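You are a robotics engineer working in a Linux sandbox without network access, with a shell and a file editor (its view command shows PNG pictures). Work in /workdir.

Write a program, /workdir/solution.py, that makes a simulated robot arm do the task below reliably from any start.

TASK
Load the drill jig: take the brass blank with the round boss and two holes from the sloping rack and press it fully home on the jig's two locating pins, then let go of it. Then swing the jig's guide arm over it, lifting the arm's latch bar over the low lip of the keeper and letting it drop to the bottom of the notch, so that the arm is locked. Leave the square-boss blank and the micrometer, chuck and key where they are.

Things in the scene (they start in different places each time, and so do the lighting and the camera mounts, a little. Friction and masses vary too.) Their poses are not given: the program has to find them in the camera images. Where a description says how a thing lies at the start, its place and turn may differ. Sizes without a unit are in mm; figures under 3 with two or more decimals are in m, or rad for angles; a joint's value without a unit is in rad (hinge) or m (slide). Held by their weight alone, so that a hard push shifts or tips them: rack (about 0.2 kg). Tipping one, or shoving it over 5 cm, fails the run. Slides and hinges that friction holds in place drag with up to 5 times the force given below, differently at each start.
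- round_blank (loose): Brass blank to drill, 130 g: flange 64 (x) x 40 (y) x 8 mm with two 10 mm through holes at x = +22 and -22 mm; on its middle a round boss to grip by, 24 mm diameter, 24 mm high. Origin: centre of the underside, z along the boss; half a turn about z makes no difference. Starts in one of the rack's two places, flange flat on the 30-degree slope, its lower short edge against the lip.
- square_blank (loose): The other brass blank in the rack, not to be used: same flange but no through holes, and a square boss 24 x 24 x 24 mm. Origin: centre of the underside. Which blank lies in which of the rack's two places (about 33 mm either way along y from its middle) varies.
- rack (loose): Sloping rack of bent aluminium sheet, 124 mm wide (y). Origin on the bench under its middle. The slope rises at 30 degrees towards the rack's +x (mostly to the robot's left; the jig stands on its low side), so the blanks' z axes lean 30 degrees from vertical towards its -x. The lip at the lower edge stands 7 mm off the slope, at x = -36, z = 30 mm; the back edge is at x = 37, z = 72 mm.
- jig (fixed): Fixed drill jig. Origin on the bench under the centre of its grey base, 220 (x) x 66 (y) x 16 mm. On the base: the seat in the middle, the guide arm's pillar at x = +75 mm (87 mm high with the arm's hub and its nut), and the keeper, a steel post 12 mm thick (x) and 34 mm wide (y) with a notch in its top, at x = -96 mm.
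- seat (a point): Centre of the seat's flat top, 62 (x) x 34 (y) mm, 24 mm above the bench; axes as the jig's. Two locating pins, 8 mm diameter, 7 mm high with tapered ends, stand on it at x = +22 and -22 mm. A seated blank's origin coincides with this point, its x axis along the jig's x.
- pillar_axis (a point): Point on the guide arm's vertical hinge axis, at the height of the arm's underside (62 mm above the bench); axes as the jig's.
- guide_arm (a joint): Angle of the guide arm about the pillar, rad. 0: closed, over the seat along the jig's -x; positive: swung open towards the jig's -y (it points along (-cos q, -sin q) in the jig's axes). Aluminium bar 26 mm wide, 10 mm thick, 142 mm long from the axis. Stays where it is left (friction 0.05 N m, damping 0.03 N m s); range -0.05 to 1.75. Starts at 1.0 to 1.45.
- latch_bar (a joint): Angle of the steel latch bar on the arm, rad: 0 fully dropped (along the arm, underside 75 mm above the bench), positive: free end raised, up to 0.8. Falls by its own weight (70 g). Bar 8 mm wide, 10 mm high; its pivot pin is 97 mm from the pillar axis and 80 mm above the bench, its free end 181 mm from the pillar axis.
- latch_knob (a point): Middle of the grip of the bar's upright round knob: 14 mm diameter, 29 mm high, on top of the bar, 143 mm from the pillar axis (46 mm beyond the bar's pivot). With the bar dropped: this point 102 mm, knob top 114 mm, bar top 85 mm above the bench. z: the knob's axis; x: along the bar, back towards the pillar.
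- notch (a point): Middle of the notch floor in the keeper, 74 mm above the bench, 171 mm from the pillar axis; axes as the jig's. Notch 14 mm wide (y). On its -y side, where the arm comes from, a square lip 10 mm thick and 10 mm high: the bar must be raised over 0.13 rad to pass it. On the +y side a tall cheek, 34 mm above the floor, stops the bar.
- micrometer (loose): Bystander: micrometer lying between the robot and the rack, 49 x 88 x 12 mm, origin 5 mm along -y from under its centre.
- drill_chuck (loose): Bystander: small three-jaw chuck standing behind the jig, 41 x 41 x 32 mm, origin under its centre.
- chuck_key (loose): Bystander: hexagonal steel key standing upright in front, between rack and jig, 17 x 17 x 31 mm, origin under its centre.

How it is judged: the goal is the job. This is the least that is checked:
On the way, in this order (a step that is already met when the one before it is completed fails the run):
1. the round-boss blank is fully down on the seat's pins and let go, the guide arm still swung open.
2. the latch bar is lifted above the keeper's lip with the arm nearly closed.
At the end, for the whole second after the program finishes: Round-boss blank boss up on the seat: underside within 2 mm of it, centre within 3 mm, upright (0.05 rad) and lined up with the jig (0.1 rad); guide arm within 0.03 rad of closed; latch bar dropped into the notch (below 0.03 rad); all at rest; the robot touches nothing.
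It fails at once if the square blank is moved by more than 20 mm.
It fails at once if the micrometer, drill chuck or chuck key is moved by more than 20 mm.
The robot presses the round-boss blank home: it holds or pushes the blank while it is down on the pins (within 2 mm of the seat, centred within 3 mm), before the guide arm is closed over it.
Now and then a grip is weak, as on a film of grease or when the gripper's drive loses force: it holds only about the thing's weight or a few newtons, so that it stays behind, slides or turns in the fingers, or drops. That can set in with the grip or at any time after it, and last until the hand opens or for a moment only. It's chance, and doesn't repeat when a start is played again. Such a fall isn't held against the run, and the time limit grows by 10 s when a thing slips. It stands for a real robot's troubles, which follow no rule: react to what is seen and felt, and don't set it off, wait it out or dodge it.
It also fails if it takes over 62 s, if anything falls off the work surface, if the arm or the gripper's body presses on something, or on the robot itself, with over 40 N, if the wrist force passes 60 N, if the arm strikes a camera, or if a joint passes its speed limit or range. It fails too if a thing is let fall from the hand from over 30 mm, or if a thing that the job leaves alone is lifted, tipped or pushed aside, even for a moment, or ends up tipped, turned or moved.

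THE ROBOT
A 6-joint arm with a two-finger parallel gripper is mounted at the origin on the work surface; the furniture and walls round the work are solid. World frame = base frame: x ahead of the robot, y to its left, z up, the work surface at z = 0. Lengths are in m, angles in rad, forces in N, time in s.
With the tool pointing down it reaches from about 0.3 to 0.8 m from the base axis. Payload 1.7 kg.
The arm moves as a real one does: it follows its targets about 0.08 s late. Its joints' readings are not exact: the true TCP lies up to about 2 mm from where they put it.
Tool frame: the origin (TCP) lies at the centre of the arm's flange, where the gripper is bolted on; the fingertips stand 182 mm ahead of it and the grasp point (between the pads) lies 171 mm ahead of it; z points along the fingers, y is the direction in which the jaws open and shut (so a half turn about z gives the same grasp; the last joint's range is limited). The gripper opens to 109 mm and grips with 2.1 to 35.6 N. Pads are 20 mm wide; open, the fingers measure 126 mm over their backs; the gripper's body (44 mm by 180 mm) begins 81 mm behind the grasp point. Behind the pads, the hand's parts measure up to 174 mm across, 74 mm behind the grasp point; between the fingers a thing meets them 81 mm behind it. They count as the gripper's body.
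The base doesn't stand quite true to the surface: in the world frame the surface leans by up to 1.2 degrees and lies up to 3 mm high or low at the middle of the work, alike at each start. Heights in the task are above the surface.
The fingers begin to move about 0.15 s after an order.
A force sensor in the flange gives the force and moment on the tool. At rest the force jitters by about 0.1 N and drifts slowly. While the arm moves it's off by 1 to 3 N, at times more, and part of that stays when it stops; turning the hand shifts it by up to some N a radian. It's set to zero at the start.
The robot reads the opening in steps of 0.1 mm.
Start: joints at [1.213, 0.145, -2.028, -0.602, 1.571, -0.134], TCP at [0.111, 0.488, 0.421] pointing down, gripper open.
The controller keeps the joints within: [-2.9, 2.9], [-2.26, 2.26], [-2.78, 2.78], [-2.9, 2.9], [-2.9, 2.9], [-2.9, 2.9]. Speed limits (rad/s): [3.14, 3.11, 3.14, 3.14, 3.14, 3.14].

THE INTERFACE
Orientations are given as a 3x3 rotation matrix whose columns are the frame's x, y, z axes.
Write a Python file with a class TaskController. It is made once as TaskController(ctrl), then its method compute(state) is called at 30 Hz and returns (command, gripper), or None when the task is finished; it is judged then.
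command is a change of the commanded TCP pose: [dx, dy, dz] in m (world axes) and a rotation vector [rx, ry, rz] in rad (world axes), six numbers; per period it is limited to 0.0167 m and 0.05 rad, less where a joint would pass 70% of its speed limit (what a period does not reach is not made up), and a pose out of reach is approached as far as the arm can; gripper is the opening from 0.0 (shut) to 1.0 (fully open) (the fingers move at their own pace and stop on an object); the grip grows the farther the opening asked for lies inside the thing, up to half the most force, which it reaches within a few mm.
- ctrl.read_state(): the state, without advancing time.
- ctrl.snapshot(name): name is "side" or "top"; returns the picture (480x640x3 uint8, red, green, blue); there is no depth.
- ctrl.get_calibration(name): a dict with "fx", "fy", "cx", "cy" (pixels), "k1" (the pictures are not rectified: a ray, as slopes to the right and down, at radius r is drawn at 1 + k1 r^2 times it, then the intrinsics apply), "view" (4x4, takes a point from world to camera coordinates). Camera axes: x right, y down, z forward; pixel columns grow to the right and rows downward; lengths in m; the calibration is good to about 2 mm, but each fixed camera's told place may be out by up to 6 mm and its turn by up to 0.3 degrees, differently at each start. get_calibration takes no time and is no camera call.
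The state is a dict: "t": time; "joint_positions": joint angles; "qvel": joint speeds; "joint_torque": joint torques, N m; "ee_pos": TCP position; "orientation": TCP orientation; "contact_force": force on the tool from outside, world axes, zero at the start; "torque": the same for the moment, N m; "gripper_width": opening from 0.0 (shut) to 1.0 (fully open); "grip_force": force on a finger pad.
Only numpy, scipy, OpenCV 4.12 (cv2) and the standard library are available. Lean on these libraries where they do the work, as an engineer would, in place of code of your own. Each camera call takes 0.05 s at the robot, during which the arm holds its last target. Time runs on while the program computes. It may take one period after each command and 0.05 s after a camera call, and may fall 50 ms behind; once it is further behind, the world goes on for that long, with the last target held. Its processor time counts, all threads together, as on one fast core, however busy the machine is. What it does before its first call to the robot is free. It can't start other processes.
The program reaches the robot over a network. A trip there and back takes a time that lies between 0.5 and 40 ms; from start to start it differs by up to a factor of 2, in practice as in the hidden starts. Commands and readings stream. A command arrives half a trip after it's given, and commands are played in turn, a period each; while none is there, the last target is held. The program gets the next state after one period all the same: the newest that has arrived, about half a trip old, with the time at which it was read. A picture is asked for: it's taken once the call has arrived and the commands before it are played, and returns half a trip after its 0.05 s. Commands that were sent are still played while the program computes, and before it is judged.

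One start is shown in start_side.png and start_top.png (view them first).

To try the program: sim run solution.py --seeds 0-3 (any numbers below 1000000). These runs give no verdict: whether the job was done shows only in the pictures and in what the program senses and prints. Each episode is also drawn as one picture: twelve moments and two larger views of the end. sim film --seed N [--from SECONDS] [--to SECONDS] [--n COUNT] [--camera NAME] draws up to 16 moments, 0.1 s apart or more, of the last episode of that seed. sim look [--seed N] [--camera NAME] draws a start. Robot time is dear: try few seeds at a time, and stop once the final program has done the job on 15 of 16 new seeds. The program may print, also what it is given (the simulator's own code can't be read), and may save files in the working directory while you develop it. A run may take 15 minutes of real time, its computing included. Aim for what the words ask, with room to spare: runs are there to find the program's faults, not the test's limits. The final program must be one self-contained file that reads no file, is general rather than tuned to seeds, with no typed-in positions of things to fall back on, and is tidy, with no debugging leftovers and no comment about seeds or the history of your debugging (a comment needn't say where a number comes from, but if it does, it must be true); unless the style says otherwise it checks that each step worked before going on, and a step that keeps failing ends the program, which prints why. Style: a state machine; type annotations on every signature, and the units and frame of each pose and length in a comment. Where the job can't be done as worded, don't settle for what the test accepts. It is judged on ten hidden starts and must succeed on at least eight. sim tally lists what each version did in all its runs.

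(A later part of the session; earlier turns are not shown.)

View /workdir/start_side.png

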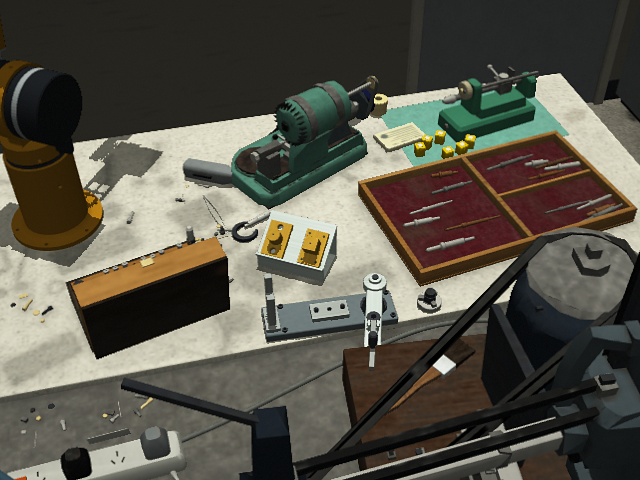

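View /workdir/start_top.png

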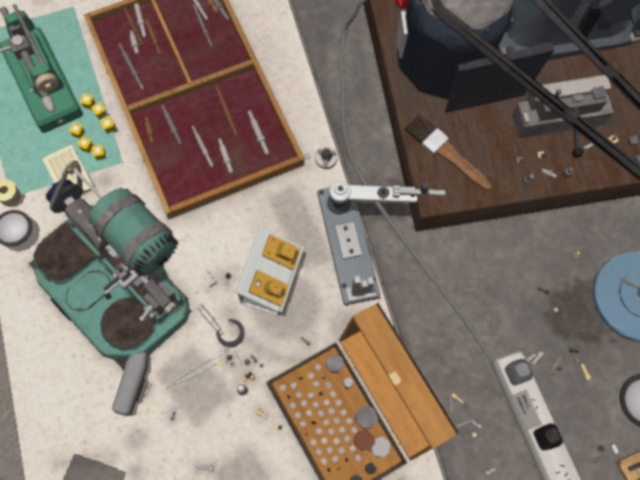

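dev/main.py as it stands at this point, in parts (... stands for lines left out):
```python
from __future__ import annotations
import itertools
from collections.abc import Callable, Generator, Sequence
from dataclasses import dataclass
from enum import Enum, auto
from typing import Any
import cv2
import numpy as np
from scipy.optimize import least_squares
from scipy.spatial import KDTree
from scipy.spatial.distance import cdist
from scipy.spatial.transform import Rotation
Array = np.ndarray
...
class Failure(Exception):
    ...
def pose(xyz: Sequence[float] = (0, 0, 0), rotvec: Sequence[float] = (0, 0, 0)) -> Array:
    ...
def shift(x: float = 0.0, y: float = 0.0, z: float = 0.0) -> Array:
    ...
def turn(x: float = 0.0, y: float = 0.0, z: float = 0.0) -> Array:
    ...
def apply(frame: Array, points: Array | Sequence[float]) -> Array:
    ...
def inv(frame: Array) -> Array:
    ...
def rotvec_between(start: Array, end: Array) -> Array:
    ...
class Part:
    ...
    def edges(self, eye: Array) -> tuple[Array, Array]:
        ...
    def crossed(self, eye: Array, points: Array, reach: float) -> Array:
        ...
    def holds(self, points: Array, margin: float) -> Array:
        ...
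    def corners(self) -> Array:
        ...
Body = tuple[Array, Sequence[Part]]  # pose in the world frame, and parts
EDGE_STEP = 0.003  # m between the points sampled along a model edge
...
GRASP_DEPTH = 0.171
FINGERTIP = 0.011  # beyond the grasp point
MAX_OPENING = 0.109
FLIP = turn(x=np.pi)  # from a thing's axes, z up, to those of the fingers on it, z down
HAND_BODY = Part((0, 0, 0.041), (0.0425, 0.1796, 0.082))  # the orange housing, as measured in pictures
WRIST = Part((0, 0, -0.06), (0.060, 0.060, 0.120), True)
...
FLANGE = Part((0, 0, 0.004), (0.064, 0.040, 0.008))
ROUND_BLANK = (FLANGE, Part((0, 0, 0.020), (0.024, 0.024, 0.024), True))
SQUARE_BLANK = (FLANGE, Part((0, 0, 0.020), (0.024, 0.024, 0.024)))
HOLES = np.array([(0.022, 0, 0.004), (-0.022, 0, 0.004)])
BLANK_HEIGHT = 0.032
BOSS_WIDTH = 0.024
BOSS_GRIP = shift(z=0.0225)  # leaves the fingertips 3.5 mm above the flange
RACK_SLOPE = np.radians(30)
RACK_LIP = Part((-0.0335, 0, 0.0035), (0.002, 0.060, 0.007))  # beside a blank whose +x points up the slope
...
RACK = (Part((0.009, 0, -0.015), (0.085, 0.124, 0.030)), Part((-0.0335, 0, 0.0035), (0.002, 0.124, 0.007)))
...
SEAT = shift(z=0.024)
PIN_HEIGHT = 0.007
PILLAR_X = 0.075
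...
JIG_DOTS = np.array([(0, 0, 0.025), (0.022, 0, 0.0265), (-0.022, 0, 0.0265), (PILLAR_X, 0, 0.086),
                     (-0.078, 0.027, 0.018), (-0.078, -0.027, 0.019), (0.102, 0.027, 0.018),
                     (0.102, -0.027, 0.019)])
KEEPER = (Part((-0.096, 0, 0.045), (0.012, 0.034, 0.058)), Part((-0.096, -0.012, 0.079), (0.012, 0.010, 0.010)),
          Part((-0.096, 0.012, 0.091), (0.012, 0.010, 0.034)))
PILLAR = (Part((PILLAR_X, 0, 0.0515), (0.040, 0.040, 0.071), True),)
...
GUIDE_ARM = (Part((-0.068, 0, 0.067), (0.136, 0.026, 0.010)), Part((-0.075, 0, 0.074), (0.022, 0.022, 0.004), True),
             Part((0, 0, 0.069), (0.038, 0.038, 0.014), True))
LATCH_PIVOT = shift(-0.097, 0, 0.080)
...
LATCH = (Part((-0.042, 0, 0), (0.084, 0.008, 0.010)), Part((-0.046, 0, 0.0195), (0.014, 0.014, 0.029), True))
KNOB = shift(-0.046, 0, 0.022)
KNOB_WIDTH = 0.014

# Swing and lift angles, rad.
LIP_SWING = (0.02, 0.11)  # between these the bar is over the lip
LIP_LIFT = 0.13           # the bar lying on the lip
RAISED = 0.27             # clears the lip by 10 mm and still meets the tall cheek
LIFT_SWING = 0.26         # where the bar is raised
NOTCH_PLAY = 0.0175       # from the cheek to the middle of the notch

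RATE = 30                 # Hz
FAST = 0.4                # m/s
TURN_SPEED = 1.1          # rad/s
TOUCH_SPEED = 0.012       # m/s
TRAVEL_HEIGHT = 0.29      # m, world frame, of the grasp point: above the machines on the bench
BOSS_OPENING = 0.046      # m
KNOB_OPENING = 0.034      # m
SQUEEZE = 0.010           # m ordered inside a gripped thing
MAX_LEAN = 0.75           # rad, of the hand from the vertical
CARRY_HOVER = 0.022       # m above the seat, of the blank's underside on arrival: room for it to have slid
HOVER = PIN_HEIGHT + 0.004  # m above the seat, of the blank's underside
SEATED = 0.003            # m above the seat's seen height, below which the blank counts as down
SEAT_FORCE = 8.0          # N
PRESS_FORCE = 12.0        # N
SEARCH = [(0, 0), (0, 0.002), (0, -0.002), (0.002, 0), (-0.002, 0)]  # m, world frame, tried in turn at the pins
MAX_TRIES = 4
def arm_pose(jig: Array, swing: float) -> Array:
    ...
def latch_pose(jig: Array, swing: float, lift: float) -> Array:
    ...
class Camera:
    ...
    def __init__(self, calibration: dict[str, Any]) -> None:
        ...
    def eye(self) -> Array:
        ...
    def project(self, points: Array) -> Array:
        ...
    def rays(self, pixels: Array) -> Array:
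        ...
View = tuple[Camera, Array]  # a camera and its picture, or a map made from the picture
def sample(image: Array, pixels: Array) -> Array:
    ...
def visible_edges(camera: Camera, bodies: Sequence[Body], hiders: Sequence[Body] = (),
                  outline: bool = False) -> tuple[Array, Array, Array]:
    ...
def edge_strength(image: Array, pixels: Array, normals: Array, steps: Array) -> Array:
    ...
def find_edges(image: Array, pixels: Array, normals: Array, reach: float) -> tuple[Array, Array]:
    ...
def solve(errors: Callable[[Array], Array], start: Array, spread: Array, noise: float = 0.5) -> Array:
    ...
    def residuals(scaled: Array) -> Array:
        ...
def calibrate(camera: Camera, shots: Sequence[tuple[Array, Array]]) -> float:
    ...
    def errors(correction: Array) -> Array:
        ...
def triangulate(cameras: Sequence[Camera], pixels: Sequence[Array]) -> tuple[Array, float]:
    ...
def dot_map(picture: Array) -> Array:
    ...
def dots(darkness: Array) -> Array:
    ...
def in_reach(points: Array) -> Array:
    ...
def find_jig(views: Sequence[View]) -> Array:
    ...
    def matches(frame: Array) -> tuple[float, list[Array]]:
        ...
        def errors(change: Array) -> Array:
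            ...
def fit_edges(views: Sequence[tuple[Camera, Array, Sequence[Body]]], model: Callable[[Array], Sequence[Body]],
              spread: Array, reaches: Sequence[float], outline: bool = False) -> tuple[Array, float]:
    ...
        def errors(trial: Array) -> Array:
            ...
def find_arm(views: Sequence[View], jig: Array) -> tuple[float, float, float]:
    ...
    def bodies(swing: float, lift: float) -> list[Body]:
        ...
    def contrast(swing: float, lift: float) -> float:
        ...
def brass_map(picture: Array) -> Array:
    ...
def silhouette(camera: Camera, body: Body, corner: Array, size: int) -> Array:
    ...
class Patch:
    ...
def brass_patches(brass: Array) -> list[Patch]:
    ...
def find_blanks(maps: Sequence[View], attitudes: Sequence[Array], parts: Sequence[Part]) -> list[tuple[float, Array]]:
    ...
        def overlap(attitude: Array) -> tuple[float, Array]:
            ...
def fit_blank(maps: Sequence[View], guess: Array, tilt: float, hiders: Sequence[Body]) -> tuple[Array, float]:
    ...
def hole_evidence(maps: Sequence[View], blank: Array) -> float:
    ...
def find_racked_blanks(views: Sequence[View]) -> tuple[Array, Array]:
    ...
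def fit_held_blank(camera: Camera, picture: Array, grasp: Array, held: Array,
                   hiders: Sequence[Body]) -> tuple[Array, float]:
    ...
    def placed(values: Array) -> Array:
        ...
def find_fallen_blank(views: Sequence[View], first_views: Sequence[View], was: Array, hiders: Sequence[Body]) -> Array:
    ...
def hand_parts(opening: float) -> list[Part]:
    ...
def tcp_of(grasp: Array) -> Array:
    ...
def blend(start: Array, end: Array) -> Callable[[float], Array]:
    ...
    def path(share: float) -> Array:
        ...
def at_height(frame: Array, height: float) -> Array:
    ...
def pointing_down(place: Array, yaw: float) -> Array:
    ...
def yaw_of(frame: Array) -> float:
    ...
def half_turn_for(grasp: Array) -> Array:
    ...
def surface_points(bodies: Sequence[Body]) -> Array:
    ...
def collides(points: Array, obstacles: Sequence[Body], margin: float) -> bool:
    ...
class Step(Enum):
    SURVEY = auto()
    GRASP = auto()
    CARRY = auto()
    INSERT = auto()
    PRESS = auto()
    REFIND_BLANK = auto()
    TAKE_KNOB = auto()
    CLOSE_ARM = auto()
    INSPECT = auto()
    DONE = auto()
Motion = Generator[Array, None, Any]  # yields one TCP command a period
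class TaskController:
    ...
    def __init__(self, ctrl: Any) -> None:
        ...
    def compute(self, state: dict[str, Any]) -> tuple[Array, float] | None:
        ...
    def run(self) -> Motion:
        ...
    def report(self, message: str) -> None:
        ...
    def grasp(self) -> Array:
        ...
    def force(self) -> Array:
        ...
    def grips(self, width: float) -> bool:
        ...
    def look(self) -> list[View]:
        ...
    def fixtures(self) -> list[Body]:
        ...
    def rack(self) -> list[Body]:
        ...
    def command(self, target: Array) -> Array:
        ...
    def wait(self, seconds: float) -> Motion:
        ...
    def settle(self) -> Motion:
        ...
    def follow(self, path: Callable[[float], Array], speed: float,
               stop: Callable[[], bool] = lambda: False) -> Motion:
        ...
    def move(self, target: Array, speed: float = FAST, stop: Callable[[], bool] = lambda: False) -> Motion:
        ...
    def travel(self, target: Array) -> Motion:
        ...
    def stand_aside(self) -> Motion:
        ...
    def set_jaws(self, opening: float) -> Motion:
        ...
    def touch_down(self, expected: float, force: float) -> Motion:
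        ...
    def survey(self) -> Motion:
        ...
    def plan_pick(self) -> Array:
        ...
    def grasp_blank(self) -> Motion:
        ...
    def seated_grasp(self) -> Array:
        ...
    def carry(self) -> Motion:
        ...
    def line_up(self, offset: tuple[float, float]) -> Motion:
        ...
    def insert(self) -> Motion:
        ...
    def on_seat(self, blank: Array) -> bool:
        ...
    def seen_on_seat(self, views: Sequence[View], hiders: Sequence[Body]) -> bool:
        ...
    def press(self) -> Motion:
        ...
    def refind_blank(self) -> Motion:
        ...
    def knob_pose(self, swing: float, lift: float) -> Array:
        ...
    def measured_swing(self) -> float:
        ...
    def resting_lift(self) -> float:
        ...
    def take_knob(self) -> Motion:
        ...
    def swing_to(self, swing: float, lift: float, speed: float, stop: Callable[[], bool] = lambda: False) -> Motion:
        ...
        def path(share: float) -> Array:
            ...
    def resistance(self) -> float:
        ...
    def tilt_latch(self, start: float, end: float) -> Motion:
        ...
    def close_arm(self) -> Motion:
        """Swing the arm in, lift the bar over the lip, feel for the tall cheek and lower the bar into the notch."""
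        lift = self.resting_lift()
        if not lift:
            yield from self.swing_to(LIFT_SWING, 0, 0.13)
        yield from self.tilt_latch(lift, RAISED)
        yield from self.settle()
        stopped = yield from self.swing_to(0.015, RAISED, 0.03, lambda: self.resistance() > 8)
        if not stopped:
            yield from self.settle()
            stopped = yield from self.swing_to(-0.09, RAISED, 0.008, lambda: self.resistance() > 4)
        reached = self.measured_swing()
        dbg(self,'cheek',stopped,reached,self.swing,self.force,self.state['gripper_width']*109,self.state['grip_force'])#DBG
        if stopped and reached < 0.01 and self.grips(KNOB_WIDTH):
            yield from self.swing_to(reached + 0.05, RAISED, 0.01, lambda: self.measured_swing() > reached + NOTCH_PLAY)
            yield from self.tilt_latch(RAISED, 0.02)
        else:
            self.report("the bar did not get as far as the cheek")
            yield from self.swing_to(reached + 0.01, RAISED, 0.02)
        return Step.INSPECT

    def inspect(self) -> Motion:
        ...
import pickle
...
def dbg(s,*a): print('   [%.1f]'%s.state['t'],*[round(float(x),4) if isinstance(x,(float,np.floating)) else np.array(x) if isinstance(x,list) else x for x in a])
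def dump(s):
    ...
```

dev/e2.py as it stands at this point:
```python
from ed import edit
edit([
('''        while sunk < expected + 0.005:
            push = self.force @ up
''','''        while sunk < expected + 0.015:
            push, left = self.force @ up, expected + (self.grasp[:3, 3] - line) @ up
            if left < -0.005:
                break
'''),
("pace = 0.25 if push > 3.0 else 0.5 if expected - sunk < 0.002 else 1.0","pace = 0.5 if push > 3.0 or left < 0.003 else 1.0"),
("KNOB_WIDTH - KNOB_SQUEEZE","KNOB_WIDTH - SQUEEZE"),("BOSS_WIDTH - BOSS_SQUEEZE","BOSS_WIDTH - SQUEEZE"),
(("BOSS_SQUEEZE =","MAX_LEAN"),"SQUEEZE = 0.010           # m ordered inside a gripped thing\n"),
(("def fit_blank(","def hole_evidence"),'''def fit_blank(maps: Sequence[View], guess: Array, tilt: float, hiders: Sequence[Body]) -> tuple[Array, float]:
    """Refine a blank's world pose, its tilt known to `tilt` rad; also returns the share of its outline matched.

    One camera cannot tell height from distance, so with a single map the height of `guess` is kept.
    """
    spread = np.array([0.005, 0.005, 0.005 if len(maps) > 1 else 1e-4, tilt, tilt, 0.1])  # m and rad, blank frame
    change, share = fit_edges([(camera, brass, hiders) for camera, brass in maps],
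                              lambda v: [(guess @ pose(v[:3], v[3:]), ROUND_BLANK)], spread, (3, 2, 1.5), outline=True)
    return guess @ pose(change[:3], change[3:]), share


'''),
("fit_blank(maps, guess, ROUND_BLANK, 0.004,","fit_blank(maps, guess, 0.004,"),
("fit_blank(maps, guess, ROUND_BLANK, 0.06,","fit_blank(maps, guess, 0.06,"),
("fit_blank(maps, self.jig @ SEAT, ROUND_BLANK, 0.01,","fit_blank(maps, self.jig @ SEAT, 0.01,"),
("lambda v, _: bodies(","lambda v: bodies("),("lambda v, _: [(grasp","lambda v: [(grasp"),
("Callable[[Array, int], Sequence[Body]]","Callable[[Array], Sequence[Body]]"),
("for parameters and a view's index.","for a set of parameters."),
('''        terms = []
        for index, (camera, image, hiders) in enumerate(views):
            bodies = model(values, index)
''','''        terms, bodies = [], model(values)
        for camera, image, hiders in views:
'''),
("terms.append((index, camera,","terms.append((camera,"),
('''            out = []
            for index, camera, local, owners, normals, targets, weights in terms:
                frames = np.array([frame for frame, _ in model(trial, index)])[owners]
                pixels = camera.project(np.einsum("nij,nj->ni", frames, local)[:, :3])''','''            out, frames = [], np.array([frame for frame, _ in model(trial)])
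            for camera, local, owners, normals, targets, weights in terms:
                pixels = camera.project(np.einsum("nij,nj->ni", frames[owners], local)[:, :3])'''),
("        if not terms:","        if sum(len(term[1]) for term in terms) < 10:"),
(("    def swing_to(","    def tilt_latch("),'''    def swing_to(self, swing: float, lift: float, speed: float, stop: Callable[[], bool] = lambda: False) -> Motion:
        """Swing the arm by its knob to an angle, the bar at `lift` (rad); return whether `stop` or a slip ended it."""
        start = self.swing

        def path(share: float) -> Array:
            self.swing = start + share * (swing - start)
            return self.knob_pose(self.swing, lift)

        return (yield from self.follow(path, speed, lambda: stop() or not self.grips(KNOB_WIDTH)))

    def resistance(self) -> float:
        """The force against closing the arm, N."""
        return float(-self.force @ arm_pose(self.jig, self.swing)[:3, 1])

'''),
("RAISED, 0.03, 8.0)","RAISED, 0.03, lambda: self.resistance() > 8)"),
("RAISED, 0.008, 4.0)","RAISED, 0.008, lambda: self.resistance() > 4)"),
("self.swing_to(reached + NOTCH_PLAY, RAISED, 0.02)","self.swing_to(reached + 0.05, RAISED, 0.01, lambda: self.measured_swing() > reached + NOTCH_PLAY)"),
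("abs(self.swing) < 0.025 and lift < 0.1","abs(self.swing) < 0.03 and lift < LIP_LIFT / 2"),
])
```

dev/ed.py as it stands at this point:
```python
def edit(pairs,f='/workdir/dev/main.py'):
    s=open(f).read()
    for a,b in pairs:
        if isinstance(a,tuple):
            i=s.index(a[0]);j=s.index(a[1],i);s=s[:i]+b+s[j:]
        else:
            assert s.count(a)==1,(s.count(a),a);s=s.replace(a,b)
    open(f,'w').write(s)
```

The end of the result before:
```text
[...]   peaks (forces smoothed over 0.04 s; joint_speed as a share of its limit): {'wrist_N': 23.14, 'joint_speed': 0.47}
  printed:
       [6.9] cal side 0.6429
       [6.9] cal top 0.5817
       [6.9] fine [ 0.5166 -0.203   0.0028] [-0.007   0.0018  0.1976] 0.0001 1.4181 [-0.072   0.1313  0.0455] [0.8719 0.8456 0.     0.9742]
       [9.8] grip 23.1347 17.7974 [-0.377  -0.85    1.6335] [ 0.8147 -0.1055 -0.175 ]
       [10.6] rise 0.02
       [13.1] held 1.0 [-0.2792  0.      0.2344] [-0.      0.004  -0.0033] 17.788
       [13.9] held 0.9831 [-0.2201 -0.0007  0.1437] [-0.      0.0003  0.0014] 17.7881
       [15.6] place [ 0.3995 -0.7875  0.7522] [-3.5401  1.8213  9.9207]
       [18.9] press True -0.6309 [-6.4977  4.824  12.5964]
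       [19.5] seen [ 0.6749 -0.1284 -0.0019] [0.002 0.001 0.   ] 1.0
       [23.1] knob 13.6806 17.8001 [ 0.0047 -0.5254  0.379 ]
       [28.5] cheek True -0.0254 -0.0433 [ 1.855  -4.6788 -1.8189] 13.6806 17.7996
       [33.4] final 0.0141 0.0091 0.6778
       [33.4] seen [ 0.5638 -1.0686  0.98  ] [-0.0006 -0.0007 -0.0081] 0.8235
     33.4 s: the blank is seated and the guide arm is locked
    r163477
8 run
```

```bash
cd /workdir; cat > dev/e3.py <<'E'
from ed import edit
edit([
("self.swing_to(reached + 0.05, RAISED, 0.01, lambda: self.measured_swing() > reached + NOTCH_PLAY)","self.swing_to(reached + NOTCH_PLAY, RAISED, 0.02)"),
("NOTCH_PLAY = 0.0175       # from the cheek to the middle of the notch","NOTCH_PLAY = 0.021        # from pressing on the cheek to about the middle of the notch"),
])
E
cd dev; python3 e3.py; cd ..
cat > dev/mkinj.py <<'E'
import sys
s=open('/workdir/dev/main.py').read()
s+='''
CASES=%s
Base=TaskController
class TaskController(Base):
    t0=None;case=None
    def compute(self,state):
        if self.case is None:
            import os
            for k in range(len(CASES)):
                try: os.mkdir('/workdir/data/lock%%d'%%k)
                except FileExistsError: continue
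                self.case=CASES[k];print('CASE',self.case);break
        out=Base.compute(self,state)
        if out is None: return None
        step,delay,dur,w=self.case
        if self.t0 is None and self.cur==step: self.t0=state['t']
        if self.t0 is not None and 0<=state['t']-self.t0-delay<dur: return out[0],max(out[1],w/109)
        return out
'''%sys.argv[1]
open('/workdir/dev/inj.py','w').write(s)
E
rmdir data/lock* 2>/dev/null; python3 dev/mkinj.py "[('GRASP',2.75,0.7,26),('CARRY',0.0,0.3,26),('CARRY',0.45,0.3,26),('CARRY',0.8,0.3,26),('INSERT',0.0,0.3,26),('CLOSE_ARM',2.2,0.3,16)]"; sim run dev/inj.py --seeds 13-18 > out.txt; grep -vE "SURVEY|rough|cal |seen" out.txt
```

```text
seed 13: ran (42.29 s, 1.66 s of it while the program computed)
  peaks (forces smoothed over 0.04 s; joint_speed as a share of its limit): {'wrist_N': 18.34, 'joint_speed': 0.62}
  printed:
    CASE ('CARRY', 0.45, 0.3, 26)
       [6.5] fine [ 0.5243 -0.1929  0.0023] [-0.0134  0.0048  0.2098] 0.0006 1.0525 [-0.0087  0.1867  0.0462] [0.8892 0.8674 0.0083 0.9434]
       [6.5] GRASP
       [9.4] grip 23.1347 17.7853 [ 0.5814 -0.5506  1.0201] [ 0.6161 -0.2692 -0.1555]
       [10.2] CARRY
       [10.2] rise 0.02
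     11.2 s: the blank slipped out of the fingers
       [11.2] REFIND_BLANK
       [14.3] fallen [-0.0752  0.1281  0.0011] [0.0103 0.0275 0.9996]
       [16.7] GRASP
       [19.0] grip 23.0235 17.7952 [ 0.0757 -0.3322  0.3013] [ 0.2961 -0.3333 -0.2109]
       [19.8] CARRY
       [19.8] rise 0.0
       [21.2] INSERT
       [21.5] held 0.9688 [-0.3747 -0.     -2.499 ] [ 0.     -0.0119 -0.0017] 17.7851
       [22.2] held 0.9531 [-0.0398 -0.0001  0.0409] [ 0.0001 -0.0209 -0.0077] 17.7852
       [23.9] place [-0.373  -0.3465 -0.3212] [-5.7956  6.6187  9.4212]
       [24.9] PRESS
       [27.3] press True -0.3464 [-5.3507  3.8321 12.0205]
       [28.0] TAKE_KNOB
       [31.2] knob 13.6806 17.7992 [ 0.3933 -0.7912 -0.2639]
       [31.2] CLOSE_ARM
       [36.0] cheek True -0.0268 -0.0336 [ 1.5967 -5.2472 -1.6674] 13.6806 17.7996
       [36.9] INSPECT
       [40.4] final -0.0183 -0.0095 0.6756
     40.4 s: the blank is seated and the guide arm is locked
    r155472
seed 14: ran (43.27 s, 1.51 s of it while the program computed)
  peaks (forces smoothed over 0.04 s; joint_speed as a share of its limit): {'wrist_N': 20.61, 'joint_speed': 0.5}
  printed:
    CASE ('CARRY', 0.0, 0.3, 26)
       [6.7] fine [ 0.4966 -0.2095  0.0036] [-0.0115  0.0023  0.3347] 0.0008 1.2935 [0.0489 0.1508 0.0456] [0.891  0.8779 0.     0.9448]
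       [6.7] GRASP
       [9.6] grip 23.0235 17.8008 [-0.5506 -1.1245  1.4395] [ 0.771  -0.1454 -0.1519]
       [10.4] CARRY
       [10.4] rise 0.0
     11.0 s: the blank slipped out of the fingers
       [11.0] REFIND_BLANK
       [14.1] fallen [ 0.0102  0.084  -0.0004] [0.0189 0.0134 0.9997]
       [16.6] GRASP
       [18.8] grip 23.0235 17.7963 [ 0.6128 -0.669   0.2083] [ 0.473  -0.3182 -0.2144]
       [19.6] CARRY
       [19.6] rise 0.0
       [21.0] INSERT
       [21.3] held 0.9508 [ 1.2237 -0.     -0.7166] [ 0.0002 -0.0315 -0.0104] 17.7922
       [22.0] held 0.9167 [-0.0719 -0.0007  0.1097] [ 0.0002 -0.0158 -0.003 ] 17.7924
       [23.9] place [-0.1756  0.4039 -0.3968] [-1.9633  4.8152  8.2419]
       [24.9] PRESS
       [27.4] press True -1.3345 [-3.4336  3.7537 12.0151]
       [28.1] TAKE_KNOB
       [31.6] knob 13.6806 17.8 [-0.1363 -0.8902  0.9502]
       [31.6] CLOSE_ARM
       [37.0] cheek True -0.0316 -0.0531 [ 3.7854 -3.5699 -3.8297] 13.6806 17.7962
       [38.0] INSPECT
       [41.5] final -0.0036 0.0041 0.7357
     41.5 s: the blank is seated and the guide arm is locked
    r140275
seed 15: ran (42.38 s, 1.57 s of it while the program computed)
  peaks (forces smoothed over 0.04 s; joint_speed as a share of its limit): {'wrist_N': 19.45, 'joint_speed': 0.48}
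  printed:
    CASE ('GRASP', 2.75, 0.7, 26)
       [6.9] fine [ 0.5126 -0.195   0.0024] [-0.0111  0.0062  0.1692] 0.0003 1.1013 [-0.0058  0.1287  0.0473] [0.8603 0.8561 0.     0.9591]
       [6.9] GRASP
       [9.8] grip 23.1347 17.7549 [-0.66   -1.0145  0.9003] [ 0.8102 -0.0697 -0.2278]
     10.6 s: the blank stayed behind
       [10.6] REFIND_BLANK
       [13.8] fallen [-0.0062  0.1314  0.0457] [-0.0615 -0.3833  0.9216]
       [16.1] GRASP
       [18.3] grip 23.1347 17.722 [-0.9431  0.3338  1.1795] [ 0.7079 -0.0528 -0.2643]
       [19.1] CARRY
       [19.1] rise 0.0
       [20.8] INSERT
       [21.1] held 0.9839 [-2.8794 -0.      0.7316] [-0.001  -0.0757  0.0265] 17.6899
       [21.9] held 0.9841 [ 0.346  -0.0092 -0.026 ] [-0.0005 -0.0265 -0.0159] 17.6901
       [23.6] place [0.1109 0.0278 0.5714] [-1.4975  1.65    8.6005]
       [24.6] PRESS
       [27.1] press True -0.3626 [-5.0319  3.025  12.7167]
       [27.8] TAKE_KNOB
       [31.1] knob 13.6806 17.7948 [ 0.5074  0.0906 -0.1349]
       [31.1] CLOSE_ARM
       [36.2] cheek True -0.0229 -0.0472 [ 1.2138 -4.5287 -3.0594] 13.6806 17.7927
       [37.2] INSPECT
       [40.5] final -0.0025 0.0081 0.703
     40.5 s: the blank is seated and the guide arm is locked
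    r158382
seed 16: ran (44.44 s, 1.5 s of it while the program computed)
  peaks (forces smoothed over 0.04 s; joint_speed as a share of its limit): {'wrist_N': 17.01, 'joint_speed': 0.55}
  printed:
    CASE ('CARRY', 0.8, 0.3, 26)
       [7.1] fine [ 0.5105 -0.2238  0.0033] [-0.0133  0.0004  0.2294] 0.0006 1.0768 [-0.019   0.1175  0.0466] [0.9029 0.8934 0.     0.8879]
       [7.1] GRASP
       [10.0] grip 23.0235 17.796 [ 0.08   -1.203   0.4072] [ 0.8273 -0.0179 -0.2353]
       [10.8] CARRY
       [10.8] rise 0.0
     12.1 s: the blank slipped out of the fingers
       [12.1] REFIND_BLANK
       [15.3] fallen [-0.0178  0.0679  0.0006] [0.0088 0.0013 1.    ]
       [17.7] GRASP
       [19.9] grip 23.0235 17.7962 [0.0215 0.4698 0.1673] [ 0.6473 -0.2524 -0.1874]
       [20.7] CARRY
       [20.7] rise 0.02
       [22.0] INSERT
       [22.3] held 0.9565 [ 0.     -0.8087 -0.2863] [ 0.0057  0.     -0.0141] 17.7917
       [23.0] held 0.9697 [ 0.0053 -0.3738  0.7592] [0.0088 0.0001 0.0031] 17.7919
       [24.5] place [-0.2127 -0.5866  1.3954] [-1.6678  1.9311 10.4823]
       [25.5] PRESS
       [29.5] press True -0.7571 [-4.6808  2.4667 12.1798]
       [30.2] TAKE_KNOB
       [33.5] knob 13.6806 17.7999 [ 0.1115  0.5138 -0.3202]
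       [33.5] CLOSE_ARM
       [38.4] cheek True -0.0283 -0.0394 [ 2.4254 -4.0456 -4.0469] 13.6806 17.7968
       [39.3] INSPECT
       [42.6] final -0.0112 0.0108 0.6661
     42.6 s: the blank is seated and the guide arm is locked
    r156640
seed 17: ran (38.15 s, 1.84 s of it while the program computed)
  peaks (forces smoothed over 0.04 s; joint_speed as a share of its limit): {'wrist_N': 17.26, 'joint_speed': 0.45}
  printed:
    CASE ('INSERT', 0.0, 0.3, 26)
       [6.9] fine [ 0.5225 -0.2368  0.0036] [-0.0127  0.0029  0.2325] 0.0005 1.2759 [-0.0385  0.2026  0.0459] [0.9042 0.8834 0.     0.9468]
       [6.9] GRASP
       [9.7] grip 23.1347 17.8009 [-1.0792  0.6004  0.6944] [ 0.7808 -0.1621 -0.1176]
       [10.5] CARRY
       [10.5] rise 0.01
       [12.5] INSERT
       [12.8] held 1.0 [  1.0111  -0.     -20.4897] [0.     0.0071 0.0031] 0.0
       [13.7] held 1.0 [ -0.1835   0.0006 -11.1169] [0.     0.0081 0.0004] 0.0
     13.7 s: the blank is not in the fingers as it should be
       [13.7] REFIND_BLANK
       [17.2] fallen [0.001  0.0007 0.0251] [ 0.0051 -0.0218  0.9997]
       [19.2] PRESS
       [22.5] press True -0.8588 [-9.6591  4.5098 12.4836]
       [23.2] TAKE_KNOB
       [26.6] knob 13.6806 17.8 [-0.089   0.145  -0.5542]
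       [26.6] CLOSE_ARM
       [31.8] cheek True -0.0235 -0.0433 [ 1.4799 -4.6605 -2.7183] 13.6806 17.8035
       [32.8] INSPECT
       [36.3] final -0.004 0.0128 0.6797
     36.3 s: the blank is seated and the guide arm is locked
    r126167
seed 18: ran (43.83 s, 1.43 s of it while the program computed)
  peaks (forces smoothed over 0.04 s; joint_speed as a share of its limit): {'wrist_N': 18.46, 'joint_speed': 0.48}
  printed:
    CASE ('CLOSE_ARM', 2.2, 0.3, 16)
       [6.8] fine [ 0.5027 -0.2082  0.0024] [-0.0082  0.0027  0.178 ] 0.0004 1.3002 [0.0406 0.1526 0.0466] [0.8909 0.8749 0.     0.965 ]
       [6.8] GRASP
       [9.6] grip 23.1347 17.7976 [ 0.5961 -0.8085  1.0367] [ 0.7436 -0.1644 -0.1371]
       [10.4] CARRY
       [10.4] rise 0.0
       [12.0] INSERT
       [12.3] held 1.0 [-0.6226 -0.     -0.7914] [0.     0.0151 0.0039] 17.7936
       [13.1] held 1.0 [-0.0964  0.0004  0.1367] [0.     0.0016 0.0032] 17.7939
       [14.8] place [ 0.8315 -0.7737  0.5813] [-1.9352  1.5066  8.7804]
       [15.8] PRESS
       [18.0] press True -0.1311 [-6.315   5.5753 12.0776]
       [18.7] TAKE_KNOB
       [22.1] knob 13.6806 17.8001 [ 0.3416 -0.2252  1.4394]
       [22.1] CLOSE_ARM
       [25.5] cheek True 0.1189 0.0835 [  2.7586 -12.4678  -3.1129] 13.2357 17.7998
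     25.5 s: the bar did not get as far as the cheek
       [26.0] INSPECT
       [29.4] final 0.1238 0.0124 0.7135
     29.4 s: the arm is not locked
       [31.4] TAKE_KNOB
       [33.6] knob 13.6806 17.8001 [ 4.077  -3.4171 -2.2269]
       [33.6] CLOSE_ARM
       [37.6] cheek True -0.0241 -0.0336 [ 2.3848 -3.828  -3.2088] 13.6806 17.8001
       [38.6] INSPECT
       [42.0] final -0.017 -0.0006 0.7151
     42.0 s: the blank is seated and the guide arm is locked
    r152793
seed 13 drawn, picture: /workdir/pics/film_30_13.png
seed 14 drawn, picture: /workdir/pics/film_30_14.png
seed 15 drawn, picture: /workdir/pics/film_30_15.png
seed 16 drawn, picture: /workdir/pics/film_30_16.png
seed 17 drawn, picture: /workdir/pics/film_30_17.png
seed 18 drawn, picture: /workdir/pics/film_30_18.png
6 run
```

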